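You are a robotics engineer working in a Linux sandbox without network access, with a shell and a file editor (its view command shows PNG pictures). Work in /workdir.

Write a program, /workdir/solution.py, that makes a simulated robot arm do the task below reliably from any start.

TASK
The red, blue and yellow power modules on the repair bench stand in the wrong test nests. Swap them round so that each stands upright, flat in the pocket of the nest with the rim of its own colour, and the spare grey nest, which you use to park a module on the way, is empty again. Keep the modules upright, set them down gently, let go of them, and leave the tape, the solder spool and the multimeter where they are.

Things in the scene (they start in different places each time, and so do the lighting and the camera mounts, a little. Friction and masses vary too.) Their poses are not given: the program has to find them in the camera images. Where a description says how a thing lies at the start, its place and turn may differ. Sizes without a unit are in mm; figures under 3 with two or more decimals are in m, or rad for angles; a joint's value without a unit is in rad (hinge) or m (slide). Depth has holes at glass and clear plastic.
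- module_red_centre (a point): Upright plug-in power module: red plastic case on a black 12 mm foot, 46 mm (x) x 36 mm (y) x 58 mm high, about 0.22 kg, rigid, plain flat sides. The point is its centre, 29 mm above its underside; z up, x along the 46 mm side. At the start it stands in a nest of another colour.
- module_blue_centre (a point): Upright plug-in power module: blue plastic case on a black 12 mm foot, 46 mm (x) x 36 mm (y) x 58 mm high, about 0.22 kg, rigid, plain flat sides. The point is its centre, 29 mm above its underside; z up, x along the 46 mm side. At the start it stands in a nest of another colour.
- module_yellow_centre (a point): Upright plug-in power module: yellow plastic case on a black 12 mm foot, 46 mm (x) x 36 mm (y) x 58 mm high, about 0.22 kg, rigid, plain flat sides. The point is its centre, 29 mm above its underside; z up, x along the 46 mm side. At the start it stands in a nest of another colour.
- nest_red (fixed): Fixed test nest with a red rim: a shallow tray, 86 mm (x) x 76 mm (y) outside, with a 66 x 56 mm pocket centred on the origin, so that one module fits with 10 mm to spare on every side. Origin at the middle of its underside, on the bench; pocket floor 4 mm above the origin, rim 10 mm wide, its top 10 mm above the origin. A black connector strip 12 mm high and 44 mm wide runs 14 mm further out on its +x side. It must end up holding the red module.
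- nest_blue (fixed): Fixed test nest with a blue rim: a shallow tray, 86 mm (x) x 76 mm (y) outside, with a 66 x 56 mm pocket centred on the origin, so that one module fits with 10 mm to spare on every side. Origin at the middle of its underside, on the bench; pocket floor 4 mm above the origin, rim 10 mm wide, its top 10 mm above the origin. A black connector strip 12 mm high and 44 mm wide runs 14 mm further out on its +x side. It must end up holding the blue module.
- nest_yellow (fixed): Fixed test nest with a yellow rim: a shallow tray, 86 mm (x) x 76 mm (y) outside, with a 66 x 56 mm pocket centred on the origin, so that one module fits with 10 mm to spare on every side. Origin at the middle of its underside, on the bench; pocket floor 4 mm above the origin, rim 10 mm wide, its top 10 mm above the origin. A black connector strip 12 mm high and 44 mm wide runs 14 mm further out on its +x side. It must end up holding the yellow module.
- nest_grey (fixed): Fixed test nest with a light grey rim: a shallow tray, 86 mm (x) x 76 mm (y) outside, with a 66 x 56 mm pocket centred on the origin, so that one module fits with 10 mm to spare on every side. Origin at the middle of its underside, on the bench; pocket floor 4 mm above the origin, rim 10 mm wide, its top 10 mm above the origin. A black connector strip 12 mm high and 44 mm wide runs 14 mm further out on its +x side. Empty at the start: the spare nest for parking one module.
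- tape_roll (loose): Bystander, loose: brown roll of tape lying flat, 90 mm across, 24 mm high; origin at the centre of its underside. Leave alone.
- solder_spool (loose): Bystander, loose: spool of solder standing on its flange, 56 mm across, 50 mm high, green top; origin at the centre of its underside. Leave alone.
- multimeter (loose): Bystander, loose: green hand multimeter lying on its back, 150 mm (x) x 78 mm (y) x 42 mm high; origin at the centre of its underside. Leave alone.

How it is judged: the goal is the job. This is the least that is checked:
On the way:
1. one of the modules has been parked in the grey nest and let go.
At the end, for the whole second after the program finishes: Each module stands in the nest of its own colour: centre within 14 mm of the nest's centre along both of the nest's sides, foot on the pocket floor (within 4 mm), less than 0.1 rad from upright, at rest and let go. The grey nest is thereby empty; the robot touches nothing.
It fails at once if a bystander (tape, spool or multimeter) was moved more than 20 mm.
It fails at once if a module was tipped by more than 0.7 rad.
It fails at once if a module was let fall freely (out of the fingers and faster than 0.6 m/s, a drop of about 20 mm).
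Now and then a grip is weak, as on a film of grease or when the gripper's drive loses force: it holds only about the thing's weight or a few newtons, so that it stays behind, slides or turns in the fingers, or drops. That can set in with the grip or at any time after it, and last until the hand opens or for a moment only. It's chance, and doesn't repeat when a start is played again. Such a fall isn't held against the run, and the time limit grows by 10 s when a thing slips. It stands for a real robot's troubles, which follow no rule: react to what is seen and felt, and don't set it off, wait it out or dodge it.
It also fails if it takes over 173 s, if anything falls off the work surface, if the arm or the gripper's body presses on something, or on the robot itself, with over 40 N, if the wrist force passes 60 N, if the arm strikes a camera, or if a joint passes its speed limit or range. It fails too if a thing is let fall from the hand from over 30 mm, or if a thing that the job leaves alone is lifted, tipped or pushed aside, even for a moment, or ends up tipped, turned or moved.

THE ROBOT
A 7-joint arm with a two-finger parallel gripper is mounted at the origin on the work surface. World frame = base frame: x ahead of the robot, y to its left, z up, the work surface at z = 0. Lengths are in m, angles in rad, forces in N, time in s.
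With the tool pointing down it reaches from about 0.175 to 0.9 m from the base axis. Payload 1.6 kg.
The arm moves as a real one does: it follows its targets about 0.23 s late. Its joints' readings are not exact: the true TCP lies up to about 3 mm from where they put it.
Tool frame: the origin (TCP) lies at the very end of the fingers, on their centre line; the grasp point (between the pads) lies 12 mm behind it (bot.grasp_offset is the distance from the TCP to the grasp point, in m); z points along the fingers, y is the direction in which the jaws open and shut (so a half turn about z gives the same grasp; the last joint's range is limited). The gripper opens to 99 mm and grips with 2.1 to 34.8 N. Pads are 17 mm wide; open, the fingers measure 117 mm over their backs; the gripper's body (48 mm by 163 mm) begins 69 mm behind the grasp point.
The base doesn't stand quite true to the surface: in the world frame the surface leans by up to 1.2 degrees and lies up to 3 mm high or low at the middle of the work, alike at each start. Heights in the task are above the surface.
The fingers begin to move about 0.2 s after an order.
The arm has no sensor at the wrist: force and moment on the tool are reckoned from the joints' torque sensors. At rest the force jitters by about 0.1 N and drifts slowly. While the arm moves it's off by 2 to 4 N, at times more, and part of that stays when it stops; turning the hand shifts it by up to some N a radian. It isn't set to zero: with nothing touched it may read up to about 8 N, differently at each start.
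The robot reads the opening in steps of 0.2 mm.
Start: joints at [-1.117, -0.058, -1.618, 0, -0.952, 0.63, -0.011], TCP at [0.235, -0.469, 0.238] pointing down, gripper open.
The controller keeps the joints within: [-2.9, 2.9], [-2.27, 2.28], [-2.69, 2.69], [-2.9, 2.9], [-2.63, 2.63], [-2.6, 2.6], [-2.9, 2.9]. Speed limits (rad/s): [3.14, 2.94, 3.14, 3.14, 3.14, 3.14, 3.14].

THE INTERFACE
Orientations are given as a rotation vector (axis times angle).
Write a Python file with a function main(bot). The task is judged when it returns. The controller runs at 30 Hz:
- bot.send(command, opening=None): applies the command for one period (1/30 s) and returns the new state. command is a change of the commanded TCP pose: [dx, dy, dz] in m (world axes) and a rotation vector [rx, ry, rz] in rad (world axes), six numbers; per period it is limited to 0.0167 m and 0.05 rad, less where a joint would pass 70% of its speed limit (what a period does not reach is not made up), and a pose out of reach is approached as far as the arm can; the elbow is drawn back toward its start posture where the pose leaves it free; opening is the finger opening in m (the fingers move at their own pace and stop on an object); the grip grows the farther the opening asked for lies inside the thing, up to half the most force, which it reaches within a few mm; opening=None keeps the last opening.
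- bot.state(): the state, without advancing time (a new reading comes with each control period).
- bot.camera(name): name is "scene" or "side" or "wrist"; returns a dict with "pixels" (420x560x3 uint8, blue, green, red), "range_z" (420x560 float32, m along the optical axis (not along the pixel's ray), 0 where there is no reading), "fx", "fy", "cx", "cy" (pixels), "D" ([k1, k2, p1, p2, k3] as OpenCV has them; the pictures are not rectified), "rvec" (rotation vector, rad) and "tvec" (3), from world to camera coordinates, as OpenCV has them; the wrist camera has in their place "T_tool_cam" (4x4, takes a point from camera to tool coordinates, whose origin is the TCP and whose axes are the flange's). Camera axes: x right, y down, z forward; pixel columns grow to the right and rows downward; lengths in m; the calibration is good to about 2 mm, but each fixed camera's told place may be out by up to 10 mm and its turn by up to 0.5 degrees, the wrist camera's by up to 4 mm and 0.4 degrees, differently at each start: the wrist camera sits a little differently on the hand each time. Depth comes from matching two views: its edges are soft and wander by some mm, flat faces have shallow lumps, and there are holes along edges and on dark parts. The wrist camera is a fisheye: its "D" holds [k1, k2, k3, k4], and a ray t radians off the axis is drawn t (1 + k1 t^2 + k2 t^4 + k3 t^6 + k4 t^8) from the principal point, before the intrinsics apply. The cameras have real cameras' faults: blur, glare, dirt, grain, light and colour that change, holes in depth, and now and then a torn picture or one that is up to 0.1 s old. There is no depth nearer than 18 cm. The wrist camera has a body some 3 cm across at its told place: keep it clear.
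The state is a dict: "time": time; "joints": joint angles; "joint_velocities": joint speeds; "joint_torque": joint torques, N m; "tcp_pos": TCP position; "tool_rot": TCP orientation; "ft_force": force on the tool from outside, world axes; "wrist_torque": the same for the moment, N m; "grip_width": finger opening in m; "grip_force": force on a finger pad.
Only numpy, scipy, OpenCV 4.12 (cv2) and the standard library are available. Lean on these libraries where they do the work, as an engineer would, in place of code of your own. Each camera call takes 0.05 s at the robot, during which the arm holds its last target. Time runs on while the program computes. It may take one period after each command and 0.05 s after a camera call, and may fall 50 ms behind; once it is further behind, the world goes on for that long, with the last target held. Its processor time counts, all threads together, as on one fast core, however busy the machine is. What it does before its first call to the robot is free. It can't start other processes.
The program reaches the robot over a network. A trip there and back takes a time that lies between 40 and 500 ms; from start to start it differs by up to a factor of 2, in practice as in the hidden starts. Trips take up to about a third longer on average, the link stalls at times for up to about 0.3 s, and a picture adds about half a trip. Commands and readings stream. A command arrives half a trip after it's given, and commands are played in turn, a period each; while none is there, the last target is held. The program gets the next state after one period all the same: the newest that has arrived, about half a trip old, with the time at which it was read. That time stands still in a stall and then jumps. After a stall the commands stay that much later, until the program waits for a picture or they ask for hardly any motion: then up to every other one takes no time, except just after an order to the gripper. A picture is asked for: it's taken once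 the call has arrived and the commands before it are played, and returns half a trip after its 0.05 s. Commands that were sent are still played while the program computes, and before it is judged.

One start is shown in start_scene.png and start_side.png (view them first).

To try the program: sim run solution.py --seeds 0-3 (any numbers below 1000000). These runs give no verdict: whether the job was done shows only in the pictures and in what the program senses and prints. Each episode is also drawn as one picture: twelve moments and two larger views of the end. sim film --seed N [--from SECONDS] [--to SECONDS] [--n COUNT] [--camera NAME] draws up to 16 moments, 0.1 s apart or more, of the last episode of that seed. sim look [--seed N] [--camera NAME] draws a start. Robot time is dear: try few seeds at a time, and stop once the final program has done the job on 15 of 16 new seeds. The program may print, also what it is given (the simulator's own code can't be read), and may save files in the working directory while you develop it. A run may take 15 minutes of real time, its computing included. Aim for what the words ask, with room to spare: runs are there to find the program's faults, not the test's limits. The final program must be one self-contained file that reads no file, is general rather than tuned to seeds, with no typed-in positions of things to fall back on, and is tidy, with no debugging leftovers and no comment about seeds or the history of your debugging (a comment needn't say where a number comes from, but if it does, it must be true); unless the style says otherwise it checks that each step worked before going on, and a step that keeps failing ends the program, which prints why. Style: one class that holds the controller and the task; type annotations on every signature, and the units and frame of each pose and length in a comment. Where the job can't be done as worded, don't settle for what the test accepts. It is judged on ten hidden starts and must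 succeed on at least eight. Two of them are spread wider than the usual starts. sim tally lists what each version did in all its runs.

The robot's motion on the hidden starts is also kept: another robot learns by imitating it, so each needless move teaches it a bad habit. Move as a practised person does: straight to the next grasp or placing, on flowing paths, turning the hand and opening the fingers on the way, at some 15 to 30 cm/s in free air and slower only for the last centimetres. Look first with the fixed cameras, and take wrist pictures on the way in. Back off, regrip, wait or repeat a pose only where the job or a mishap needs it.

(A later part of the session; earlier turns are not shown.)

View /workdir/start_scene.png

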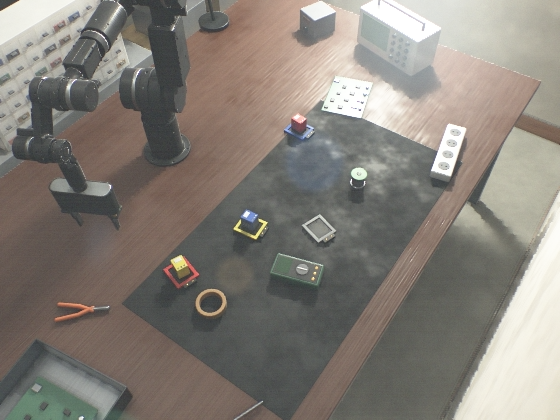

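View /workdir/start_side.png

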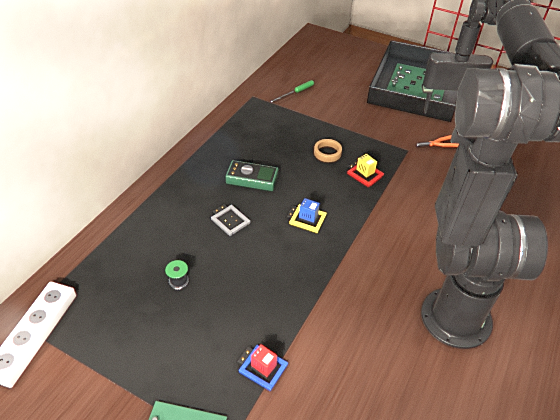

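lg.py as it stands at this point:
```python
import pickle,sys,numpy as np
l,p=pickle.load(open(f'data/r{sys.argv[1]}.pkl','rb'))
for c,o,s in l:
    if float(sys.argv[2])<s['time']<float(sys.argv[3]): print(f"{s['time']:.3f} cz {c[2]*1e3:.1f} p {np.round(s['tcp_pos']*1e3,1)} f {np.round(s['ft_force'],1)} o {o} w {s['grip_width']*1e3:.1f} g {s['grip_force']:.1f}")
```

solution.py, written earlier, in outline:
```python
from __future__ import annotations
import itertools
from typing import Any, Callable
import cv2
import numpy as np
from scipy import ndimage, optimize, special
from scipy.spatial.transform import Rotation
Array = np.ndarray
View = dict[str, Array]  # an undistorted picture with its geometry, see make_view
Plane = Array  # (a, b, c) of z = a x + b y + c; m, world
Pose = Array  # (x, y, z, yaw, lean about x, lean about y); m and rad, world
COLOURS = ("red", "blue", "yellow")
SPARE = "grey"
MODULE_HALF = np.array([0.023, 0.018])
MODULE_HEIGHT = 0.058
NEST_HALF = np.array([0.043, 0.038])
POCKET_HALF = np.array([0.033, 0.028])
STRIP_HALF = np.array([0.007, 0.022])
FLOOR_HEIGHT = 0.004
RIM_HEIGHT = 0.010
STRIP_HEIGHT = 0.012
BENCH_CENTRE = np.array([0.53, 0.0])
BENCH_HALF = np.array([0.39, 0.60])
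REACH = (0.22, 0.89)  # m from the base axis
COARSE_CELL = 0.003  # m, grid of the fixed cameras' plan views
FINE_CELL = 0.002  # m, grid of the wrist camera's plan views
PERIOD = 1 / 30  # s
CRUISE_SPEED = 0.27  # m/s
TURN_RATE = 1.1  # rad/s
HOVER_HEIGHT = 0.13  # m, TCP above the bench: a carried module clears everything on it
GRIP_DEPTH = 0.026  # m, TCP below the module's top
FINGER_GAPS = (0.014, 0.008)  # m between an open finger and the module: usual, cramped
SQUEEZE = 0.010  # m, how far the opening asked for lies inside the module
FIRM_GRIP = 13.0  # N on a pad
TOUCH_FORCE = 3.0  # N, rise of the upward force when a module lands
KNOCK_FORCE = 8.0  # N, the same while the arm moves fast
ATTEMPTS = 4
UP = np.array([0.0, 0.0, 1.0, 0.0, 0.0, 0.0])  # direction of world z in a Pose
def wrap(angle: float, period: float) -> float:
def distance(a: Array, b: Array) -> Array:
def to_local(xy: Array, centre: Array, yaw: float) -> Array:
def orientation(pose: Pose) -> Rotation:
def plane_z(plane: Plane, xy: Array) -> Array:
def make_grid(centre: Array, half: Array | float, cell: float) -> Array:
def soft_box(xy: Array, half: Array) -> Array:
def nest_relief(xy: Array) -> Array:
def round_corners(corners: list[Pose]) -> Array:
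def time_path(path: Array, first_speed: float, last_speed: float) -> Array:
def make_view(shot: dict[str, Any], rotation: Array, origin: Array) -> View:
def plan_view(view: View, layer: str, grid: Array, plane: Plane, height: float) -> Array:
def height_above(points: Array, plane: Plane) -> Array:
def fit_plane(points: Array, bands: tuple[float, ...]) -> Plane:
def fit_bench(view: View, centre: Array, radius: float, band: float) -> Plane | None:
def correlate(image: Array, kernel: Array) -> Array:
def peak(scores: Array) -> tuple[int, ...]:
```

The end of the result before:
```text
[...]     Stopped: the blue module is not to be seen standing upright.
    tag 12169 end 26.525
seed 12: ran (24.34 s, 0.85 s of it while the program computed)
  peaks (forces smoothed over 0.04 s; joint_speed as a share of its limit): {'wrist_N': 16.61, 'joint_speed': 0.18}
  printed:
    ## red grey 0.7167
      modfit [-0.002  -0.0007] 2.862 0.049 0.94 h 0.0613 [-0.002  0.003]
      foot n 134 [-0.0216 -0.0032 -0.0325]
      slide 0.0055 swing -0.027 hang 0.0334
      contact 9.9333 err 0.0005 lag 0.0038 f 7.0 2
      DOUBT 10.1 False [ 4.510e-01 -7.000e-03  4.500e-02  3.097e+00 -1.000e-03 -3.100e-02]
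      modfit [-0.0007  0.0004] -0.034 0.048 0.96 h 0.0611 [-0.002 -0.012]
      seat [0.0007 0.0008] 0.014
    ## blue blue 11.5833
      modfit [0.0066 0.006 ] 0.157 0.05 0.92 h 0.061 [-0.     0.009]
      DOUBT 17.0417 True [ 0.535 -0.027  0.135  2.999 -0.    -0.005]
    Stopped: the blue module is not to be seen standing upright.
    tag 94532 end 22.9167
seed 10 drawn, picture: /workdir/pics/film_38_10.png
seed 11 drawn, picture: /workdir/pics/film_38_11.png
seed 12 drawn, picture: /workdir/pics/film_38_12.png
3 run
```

```bash
cd /workdir; python3 -c "
import cv2,numpy as np
cv2.imwrite('a.png',np.vstack([cv2.imread(f'pics/film_38_{i}.png')[675:] for i in(10,11,12)]))"
```

View /workdir/a.png

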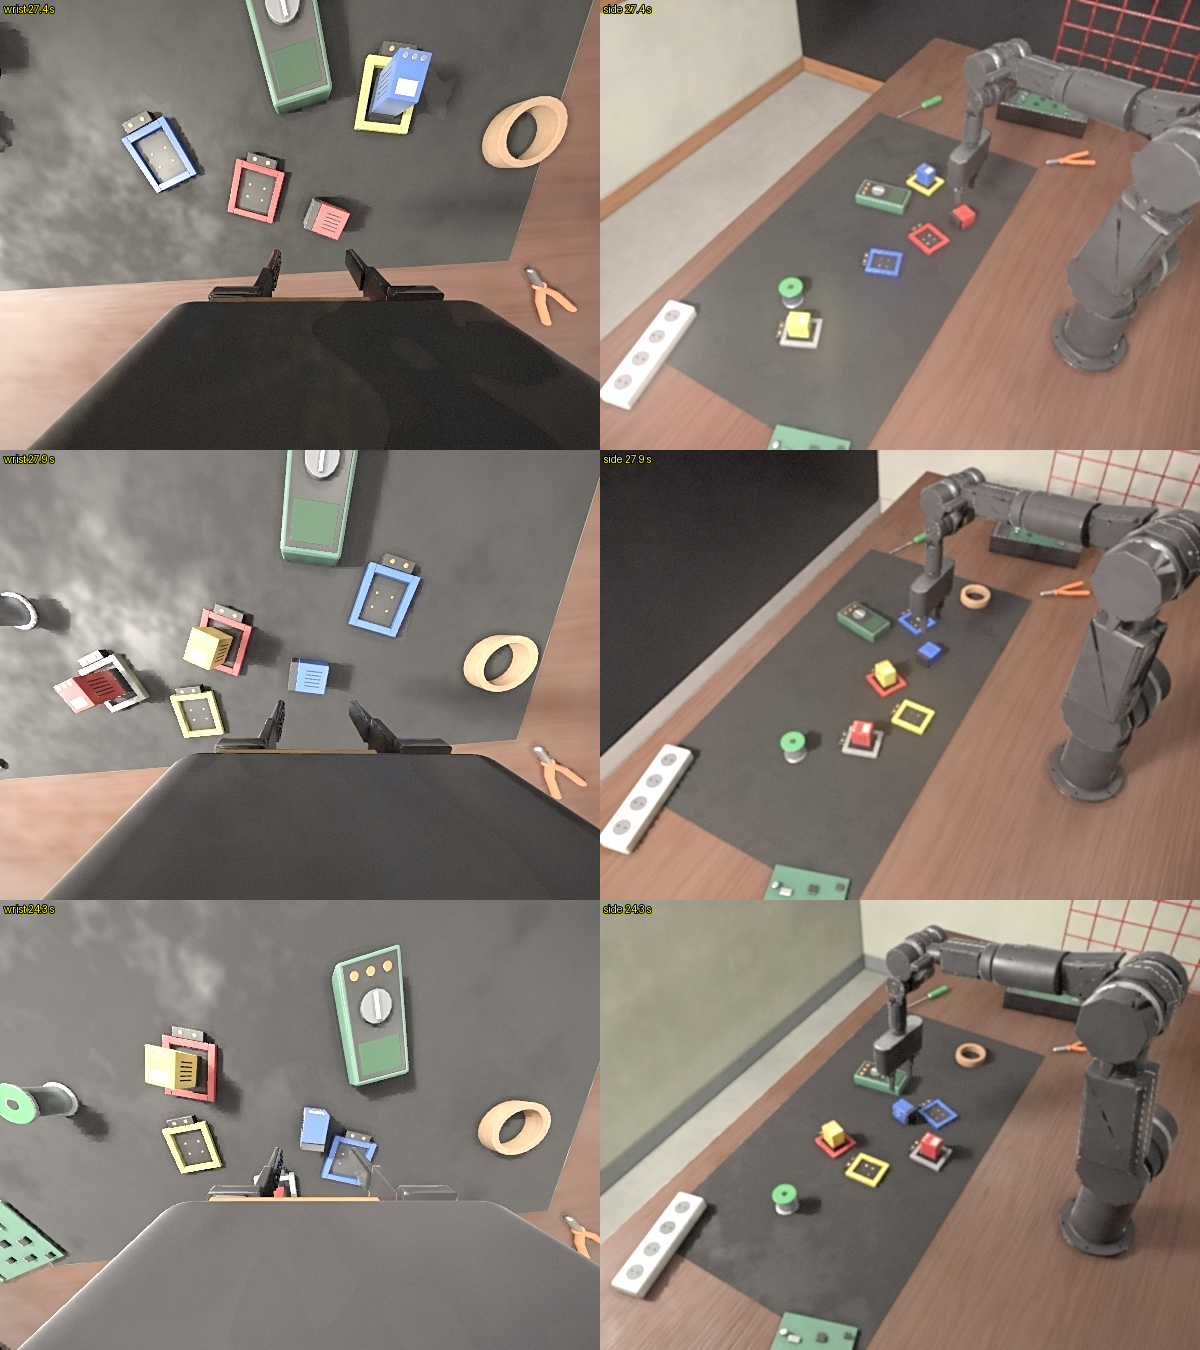

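```bash
cd /workdir; cat > inj.py <<'E'

_sd=ModuleSorter.set_down; _gr=ModuleSorter.grasp; N={'s':0,'g':0}
def sd(s,landing,doubt):
    N['s']+=1; off={1:[0,.016,0],3:[.017,0,0],5:[.085,0,0]}.get(N['s'])
    if off: landing=landing.copy(); landing[:3]+=orientation(landing).apply(off); doubt=.008
    return _sd(s,landing,doubt)
def gr(s,top,view):
    N['g']+=1
    if N['g']==7: top=top.copy(); top[:3]+=orientation(top).apply([.008,0,0])
    return _gr(s,top,view)
ModuleSorter.set_down=sd; ModuleSorter.grasp=gr
_send=_Rec.send
def send(s,c,opening=None):
    if N['g']==7 and opening<.04:
        N['k']=N.get('k',0)+1
        if 48<N['k']<58: opening=.0356
    return _send(s,c,opening)
_Rec.send=send
E
cat dev.py inj.py > devi.py; sim run devi.py --seeds 13-14 | grep -v -e nestfit -e steady
cat > t3.py <<'E'
from solution import *
import pickle,glob,time
for f in sorted(glob.glob('data/s*.pkl')):
    d=pickle.load(open(f,'rb'));views=[]
    for n in('side0','scene0'):
        c=d[n];Rm=Rotation.from_rotvec(c['rvec']).as_matrix().T
        v=make_view(c,Rm,-Rm@c['tvec']);views.append((v,fit_bench(v,BENCH_CENTRE,.45,.008)))
    a=spot_layout(views);o=[]
    for v in views:
        b=spot_layout([v]);o.append(None if b is None else [int(1e3*distance(a[0][k],b[0][k])) for k in a[0]])
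    print(f,o,[int(np.degrees(p[3])) for p in a[0].values()])
E
python3 t3.py
```

```text
seed 13: ran (56.98 s, 1.29 s of it while the program computed)
  peaks (forces smoothed over 0.04 s; joint_speed as a share of its limit): {'wrist_N': 25.84, 'joint_speed': 0.34}
  printed:
    ## yellow grey 0.675
      modfit [-0.0034  0.0028] 2.805 0.043 0.94 h 0.0613 [-0.008 -0.005]
      foot n 69 [-0.0208 -0.0026 -0.0288]
      slide 0.0014 swing -0.047 hang 0.0334
      contact 9.8583 err 0.0051 lag 0.0037 f 13.0 2
      DOUBT 10.025 False [ 0.409  0.104  0.043  3.059 -0.     0.   ]
      modfit [0.0001 0.0091] -0.098 0.045 0.92 h 0.064 [-0.03 -0.23]
      seat [-0.0007 -0.0066] -0.014
    The yellow module is not in the grey nest yet.
      foot n 62 [-0.0217 -0.0018 -0.0283]
      slide 0.0011 swing -0.027 hang 0.0336
      contact 15.5583 err 0.0014 lag 0.0028 f 10.3 2
    ## red red 15.7333
      modfit [0.0063 0.    ] 2.713 0.05 0.95 h 0.0613 [-0.006  0.009]
      foot n 65 [-0.02   -0.0013 -0.0273]
      slide -0.0006 swing -0.067 hang 0.0335
      contact 23.4 err 0.0052 lag 0.0038 f 5.5 2
      DOUBT 23.5583 False [ 4.510e-01 -2.440e-01  4.300e-02  2.901e+00 -0.000e+00 -1.000e-03]
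      modfit [ 0.0076 -0.0048] 2.877 0.044 0.94 h 0.064 [-0.145  0.033]
      seat [-0.0081 -0.0022] -0.031
    The red module is not in the red nest yet.
      foot n 86 [-0.0212 -0.0026 -0.0312]
      slide 0.0037 swing -0.036 hang 0.0337
      contact 29.475 err -0.0003 lag 0.0024 f 6.2 2
    ## blue blue 29.65
      modfit [0.0081 0.0038] 0.409 0.046 0.89 h 0.0612 [-0.013 -0.009]
      foot n 29 [-0.0202  0.0054 -0.0262]
      slide -0.0019 swing -0.063 hang 0.0337
      contact 37.8083 err 0.006 lag 0.0039 f 9.5 2
      DOUBT 37.975 False [ 4.700e-01  9.100e-02  4.600e-02  2.644e+00 -1.000e-03 -2.000e-03]
      modfit [ 0.0169 -0.0166] 2.487 0.061 0.88 h 0.0617 [-0.29   0.214]
      seat [-0.0613 -0.0065] -0.157
    The blue module is not in the blue nest yet.
      foot n 15 [-0.0219 -0.0013 -0.0431]
      slide 0.0158 swing -0.019 hang 0.0339
      contact 45.525 err -0.0085 lag 0.0036 f 0.6 0
      DOUBT 45.6833 False [ 0.544  0.051  0.046  2.644 -0.009 -0.016]
      modfit [ 0.0011 -0.003 ] 2.612 0.047 0.91 h 0.0612 [-0.007 -0.002]
      seat [ 0.0032 -0.0022] -0.043
    ## yellow yellow 47.1083
      modfit [-0.0007 -0.0023] -0.069 0.042 0.94 h 0.0614 [-0.007 -0.007]
      foot n 105 [-0.0141 -0.0019 -0.0281]
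      slide -0.002 swing -0.197 hang 0.0334
      contact 53.7833 err 0.007 lag 0.0032 f 4.1 2
      DOUBT 53.9417 False [ 0.712  0.087  0.047  3.458  0.061 -0.189]
      modfit [-0.002  -0.0031] 0.307 0.047 0.95 h 0.0614 [-0.007 -0.004]
      seat [ 0.0007 -0.0024] -0.009
    Done: each module stands in the nest of its own colour.
    tag 97502 end 55.475
seed 14: ran (56.49 s, 1.28 s of it while the program computed)
  peaks (forces smoothed over 0.04 s; joint_speed as a share of its limit): {'wrist_N': 19.85, 'joint_speed': 0.35}
  printed:
    ## yellow grey 0.5833
      modfit [-0.0043  0.0035] 0.251 0.044 0.95 h 0.0611 [-0.003  0.001]
      foot n 64 [-0.0212 -0.0027 -0.0275]
      slide 0.0002 swing -0.04 hang 0.0334
      contact 9.9083 err 0.0048 lag 0.0034 f 7.8 2
      DOUBT 10.0667 False [ 4.470e-01  2.360e-01  4.300e-02  3.156e+00  0.000e+00 -1.000e-03]
      modfit [-0.0014  0.0096] -0.042 0.051 0.93 h 0.0635 [-0.005 -0.214]
      seat [-0.0004 -0.0054] -0.05
    The yellow module is not in the grey nest yet.
      foot n 79 [-0.0214 -0.0016 -0.0268]
      slide -0.0006 swing -0.035 hang 0.0337
      contact 15.8417 err -0.0014 lag 0.0019 f 6.6 2
    ## red red 16.0
      modfit [0.0055 0.002 ] 0.331 0.054 0.95 h 0.0611 [-0.001 -0.002]
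      foot n 58 [-0.0217 -0.0017 -0.0253]
      slide -0.0018 swing -0.03 hang 0.0335
      contact 23.3333 err 0.0039 lag 0.0032 f 3.7 2
      DOUBT 23.4917 False [ 4.460e-01 -1.730e-01  4.100e-02  3.508e+00 -1.000e-03 -2.000e-03]
      modfit [0.0059 0.0018] 0.368 0.041 0.93 h 0.0639 [-0.16  -0.057]
      seat [-0.0096 -0.0012] 0.002
    The red module is not in the red nest yet.
      foot n 90 [-0.0234 -0.0029 -0.0302]
      slide 0.0036 swing 0.008 hang 0.0338
      contact 29.2167 err -0.0011 lag 0.002 f 7.2 2
    ## blue blue 29.3833
      modfit [0.0001 0.0028] 2.563 0.048 0.94 h 0.061 [-0.005  0.006]
      foot n 94 [-0.0207 -0.0008 -0.0267]
      slide -0.0009 swing -0.051 hang 0.0335
      contact 37.8917 err -0.0053 lag 0.0034 f 12.3 2
      DOUBT 38.05 False [ 0.448 -0.005  0.034  3.367  0.     0.   ]
      modfit [-0.0011 -0.0021] 0.254 0.052 0.91 h 0.0571 [-0.018  0.006]
      seat [-0.0865 -0.0018] 0.029
    The blue module is not in the blue nest yet.
      foot n 133 [-0.0212 -0.001  -0.0331]
      slide 0.0061 swing -0.034 hang 0.0333
      contact 44.2167 err 0.0017 lag 0.0034 f 7.6 2
      DOUBT 44.3833 False [ 0.533  0.014  0.046  3.367  0.008 -0.036]
      modfit [-0.001  -0.0012] 0.226 0.052 0.95 h 0.061 [-0.008  0.   ]
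      seat [ 0.0005 -0.0018] 0.01
    ## yellow yellow 45.7333
      modfit [-0.0014 -0.0003] 0.007 0.054 0.9 h 0.0612 [-0.003  0.001]
      foot n 97 [-0.0136 -0.0011 -0.0282]
      slide -0.0021 swing -0.209 hang 0.0335
      contact 53.425 err 0.0063 lag 0.0041 f 5.6 2
      DOUBT 53.6 False [ 0.592 -0.214  0.044  2.701 -0.091 -0.192]
      modfit [-0.0048  0.0002] 2.698 0.051 0.94 h 0.0611 [-0.003  0.011]
      seat [ 0.0008 -0.0015] -0.015
    Done: each module stands in the nest of its own colour.
    tag 19556 end 55.05
seed 13 drawn, picture: /workdir/pics/film_40_13.png
seed 14 drawn, picture: /workdir/pics/film_40_14.png
2 run
data/s12169.pkl [[16, 14, 14, 14], [9, 7, 8, 11]] [-22, 0, -30, 14]
data/s15793.pkl [[2, 4, 5, 3], [8, 8, 6, 6]] [-22, 7, -22, 14]
data/s19483.pkl [[3, 3, 3, 3], [3, 5, 5, 5]] [-7, 14, -30, 22]
data/s19556.pkl [[5, 7, 6, 8], [4, 3, 2, 8]] [14, -22, 22, 0]
data/s24685.pkl [[5, 3, 6, 6], [6, 9, 4, 6]] [-15, 0, -22, -7]
data/s25320.pkl [[12, 15, 2, 7], [5, 4, 8, 5]] [-30, -15, 74, 22]
data/s29864.pkl [[7, 7, 15, 12], [19, 22, 11, 14]] [7, 0, -30, 7]
data/s33579.pkl [[5, 7, 6, 2], None] [14, -15, -15, 7]
data/s47766.pkl [[5, 4, 5, 5], [8, 8, 8, 6]] [-30, -22, -22, 7]
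data/s49591.pkl [[0, 1, 3, 3], [5, 7, 2, 5]] [22, 14, -7, 29]
data/s5368.pkl [[1, 0, 3, 0], [1, 0, 3, 2]] [14, -30, 7, 14]
data/s59391.pkl [[0, 0, 0, 2], [5, 6, 2, 3]] [-7, 14, -7, 14]
data/s6940.pkl [[7, 21, 9, 8], [12, 5, 3, 8]] [7, 14, -22, -30]
data/s6980.pkl [[2, 3, 1, 0], None] [14, -30, -30, -15]
data/s71857.pkl [[8, 5, 7, 3], None] [14, -7, -15, 22]
data/s82012.pkl [[2, 2, 2, 1], [2, 3, 2, 1]] [-15, 0, 7, 22]
data/s82113.pkl [[1, 0, 1, 3], [2, 0, 1, 3]] [29, -15, 0, 14]
data/s85034.pkl [[1, 2, 4, 3], [5, 4, 4, 4]] [-7, 7, 29, 0]
data/s86328.pkl [[2, 2, 4, 4], [6, 6, 5, 4]] [22, -22, 14, 14]
data/s94423.pkl [[9, 8, 12, 11], [11, 12, 13, 9]] [-7, -15, 14, -7]
data/s94532.pkl [[4, 5, 1, 3], [4, 6, 8, 5]] [-22, 7, -15, 0]
data/s96061.pkl [[2, 3, 0, 4], [8, 7, 9, 5]] [7, 7, -7, -30]
data/s97113.pkl [[1, 4, 1, 3], [4, 5, 5, 5]] [-15, -7, -22, -7]
data/s97502.pkl [[4, 5, 6, 4], [5, 7, 4, 5]] [-30, 14, -15, -7]
```

```bash
cd /workdir; cat > t4.py <<'E'
from solution import *
import pickle,glob
np.set_printoptions(linewidth=220,suppress=True)
for f in ['97502','19556','24685','25320','59391','33579','94423','86328','71857','12169','94532']:
    l,p=pickle.load(open(f'data/r{f}.pkl','rb'));o=[]
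    for n,c,s in p:
        if n!='wrist' or not .033<s['grip_width']<.04: continue
        T=c['T_tool_cam'];P=make_view(c,T[:3,:3],T[:3,3])['points'].reshape(-1,3)
        F=P[(abs(P[:,2]-.04)<.026)&(abs(P[:,1])<.012)&(abs(P[:,0]+.025)<.02)]
        o.append(f"{len(F):4d} {np.round(np.percentile(F[:50,2],[25,50])*1e3,1)}")
        if len(F)<20: print((c['range_z'][206:216,284:312]*1e3).round().astype(int))
    print(f,*o)
E
python3 t4.py; python3 lg.py 19556 40.3 43 | cut -c1-9,60- | awk 'NR%3==0'; sed -n '/def carry/,/def transfer/p' ctl.py
```

```text
[[207 215   0   0   0   0 201   0 192 191 191 192   0 202   0   0   0 200   0 196 197 202   0   0   0 223 212   0]
 [  0   0   0   0   0   0   0   0   0   0   0   0   0   0   0   0   0   0   0   0   0   0   0   0   0   0   0   0]
 [  0   0   0   0   0   0   0   0   0   0   0   0   0   0   0   0   0   0   0   0   0   0   0   0   0   0   0   0]
 [  0   0   0   0   0   0   0   0   0   0   0   0   0   0   0   0   0   0   0   0   0   0   0   0   0   0   0   0]
 [  0   0   0   0   0   0   0   0   0   0   0   0   0   0   0   0   0   0   0   0   0   0   0   0   0   0   0   0]
 [  0   0   0   0   0   0   0   0   0   0   0   0   0   0   0   0   0   0   0   0   0   0   0   0   0   0   0   0]
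 [  0   0   0   0   0   0   0   0   0   0   0   0   0   0   0   0   0   0   0   0   0   0   0   0   0   0   0   0]
 [  0   0   0   0   0   0   0   0   0   0   0   0   0   0   0   0   0   0   0   0   0   0   0   0   0   0   0   0]
 [  0   0   0   0   0   0   0   0   0   0   0   0   0   0   0   0   0   0   0   0   0   0   0   0   0   0   0   0]
 [  0   0   0   0   0   0   0   0   0   0   0   0   0   0   0   0   0   0   0   0   0   0   0   0   0   0   0   0]]
97502   69 [27.1 28.8]   62 [26.7 28.3]   65 [26.1 27.3]   86 [28.3 31.2]   29 [24.9 26.2]   15 [35.9 43.1]  105 [26.5 28.1]
19556   64 [26.  27.5]   79 [25.4 26.8]   58 [24.5 25.3]   90 [28.2 30.2]   94 [25.6 26.7]  133 [32.  33.1]   97 [27.2 28.2]
24685   30 [25.1 25.8]   46 [26.1 27.3]   25 [26.7 27.6]   35 [27.2 27.9]
25320   75 [25.6 26.9]   61 [24.3 25.2]   63 [25.1 26.5]   69 [24.6 25.9]
59391   58 [24.7 26.1]   32 [26.2 27.5]   55 [25.3 26.3]   31 [26.8 28.1]
33579   35 [26.7 29. ]   58 [27.2 28.5]   53 [27.2 28.3]   54 [27.1 29.1]
94423   61 [25.5 27.5]   60 [27.3 29. ]   50 [26.  27.5]   42 [25.8 28.2]
86328   62 [25.9 28. ]   81 [25.5 27.3]   72 [26.8 30. ]   66 [24.5 26.4]
71857  121 [37.3 39.4]
12169  164 [37.1 38.5]
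94532  134 [29.8 32.5]
40.375 cz.025999999999999995 w 64.1 g 0.0
40.475 cz.025999999999999995 w 64.1 g 0.0
40.575 cz5999999999999995 w 64.1 g 0.0
40.667 cz5999999999999995 w 64.1 g 0.0
40.767 cz5999999999999995 w 56.5 g 0.0
40.875 cz5999999999999995 w 35.9 g 17.4
40.975 cz5999999999999995 w 35.9 g 17.4
41.067 cz5999999999999995 w 35.9 g 17.4
41.167 cz5999999999999995 w 35.9 g 17.4
41.267 cz5999999999999995 w 35.9 g 17.4
41.375 cz.025999999999999995 w 35.9 g 17.4
41.475 cz0.025999999999999995 w 35.9 g 17.4
41.575 cz0.025999999999999995 w 35.9 g 17.4
41.675 cz0.025999999999999995 w 35.9 g 17.4
41.775 cz0.025999999999999995 w 35.9 g 17.4
41.875 cz0.025999999999999995 w 35.9 g 17.4
42.317 cz0.025999999999999995 w 35.9 g 17.4
42.417 cz0.025999999999999995 w 35.9 g 17.4
42.517 cz.025999999999999995 w 35.9 g 17.4
42.608 cz.025999999999999995 w 35.9 g 17.4
42.717 cz.025999999999999995 w 35.9 g 17.4
42.817 cz.025999999999999995 w 35.9 g 17.4
42.917 cz.025999999999999995 w 35.9 g 17.4
    def carry(self, name: str) -> tuple[Pose, float] | None:
        """Carry the module over a nest and see how it hangs; None if it is lost.

        Returns the hand pose (world) at which it should land and the doubt (m) of that height.
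        """
        if not self.travel(self.above(self.nests[name], HOVER_HEIGHT, self.jaw_axis), 0.06,
                           self.hand_empty):
            return None
        view = self.wrist_view() if name in self.measured else self.first_look(name)
        if self.hand_empty():
            return None
        landing = self.above(self.nests[name], FLOOR_HEIGHT + self.hang, self.jaw_axis)
        foot = measure_foot(view, self.hand())
        self.slipped = False
        if foot is None:
            return landing, 0.008
        # A module that slips turns about the middle of the pads and slides down past them.
        half, pivot = MODULE_HALF[1 - self.jaw_axis], self.bot.grasp_offset
        drop = np.sqrt(foot[0] ** 2 + (pivot - foot[2]) ** 2 - half ** 2)  # m, pads to underside
        swing = np.arctan2(-foot[0], pivot - foot[2]) - np.arctan2(half, drop)  # rad, about y
        slide = drop - pivot - self.hang
        print('  slide',round(slide,4),'swing',round(swing,3),'hang',round(self.hang,4)) #DBG
        self.slipped = bool(slide > 0.005 or abs(swing) > 0.15)
        if not self.slipped:
            return landing, 0.0
        landing[4:] = orientation(landing).apply([0.0, -swing, 0.0])[:2]
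        landing[:3] += (pivot + slide) * UP[:3] - orientation(landing).apply(pivot * UP[:3])
        return landing, 0.006

    def first_look(self, name: str) -> View:
        """Measure the nest below the hand, and return the picture."""
        for _ in range(ATTEMPTS):
            view = self.steady_view()
            self.update_nest(view, name)
            if name in self.measured or self.hand_empty():
                return view
        raise RuntimeError(f"the wrist camera does not show the {name} nest")

    def set_down(self, landing: Pose, doubt: float) -> bool:
        """Lower the module until it is felt to stand, and let go of it.

        landing is the expected hand pose (world), doubt (m) how much higher it may be. True if
        the module landed at the height of the pocket's floor, which leaves no doubt of its seat.
        """
        forces = [self.state["ft_force"][2]]

        def support() -> float:
            return self.state["ft_force"][2] - np.median(forces)

        def mishap() -> bool:
            forces.append(self.state["ft_force"][2])
            return self.hand_empty() or support() > KNOCK_FORCE

        way_down = [landing + 0.055 * UP, landing + (doubt - 0.0005) * UP]
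        if not self.move(way_down, last_speed=0.015, abort=mishap):
            self.unload()
        creep = (0.008 if doubt else 0.004) * PERIOD  # m a period
        lowest = landing[2] - 0.006 - doubt
        felt = 0
        deadline = self.state["time"] + 15.0
        while felt < 2 and self.target[2] > lowest and not self.hand_empty():
            if self.state["time"] > deadline:
                raise RuntimeError("the module does not come down into the nest")
            touching = support() > TOUCH_FORCE
            felt = felt + 1 if touching and self.joint_speed() < 0.02 else 0
            self.step(self.target - (not touching and self.lag() < 0.007) * creep * UP)
        if self.hand_empty():
            return False
        error = self.state["tcp_pos"][2] - landing[2]
        print('  contact',self.state['time'],'err',round(error,4),'lag',round(self.lag(),4),'f',round(support(),1),felt) #DBG
        self.release(FINGER_GAPS[0])
        return felt >= 2 and not self.slipped and abs(error) < 0.0025

    def unload(self) -> None:
        """Stop pressing down: bring the target up to the height at which the hand is."""
        rise = max(self.state["tcp_pos"][2] - self.target[2], 0.0)
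        periods = int(rise / (CRUISE_SPEED * PERIOD)) + 1
        for _ in range(periods):
            self.step(self.target + rise / periods * UP)

    def transfer(self, colour: str, name: str, inspect: bool) -> None:
```

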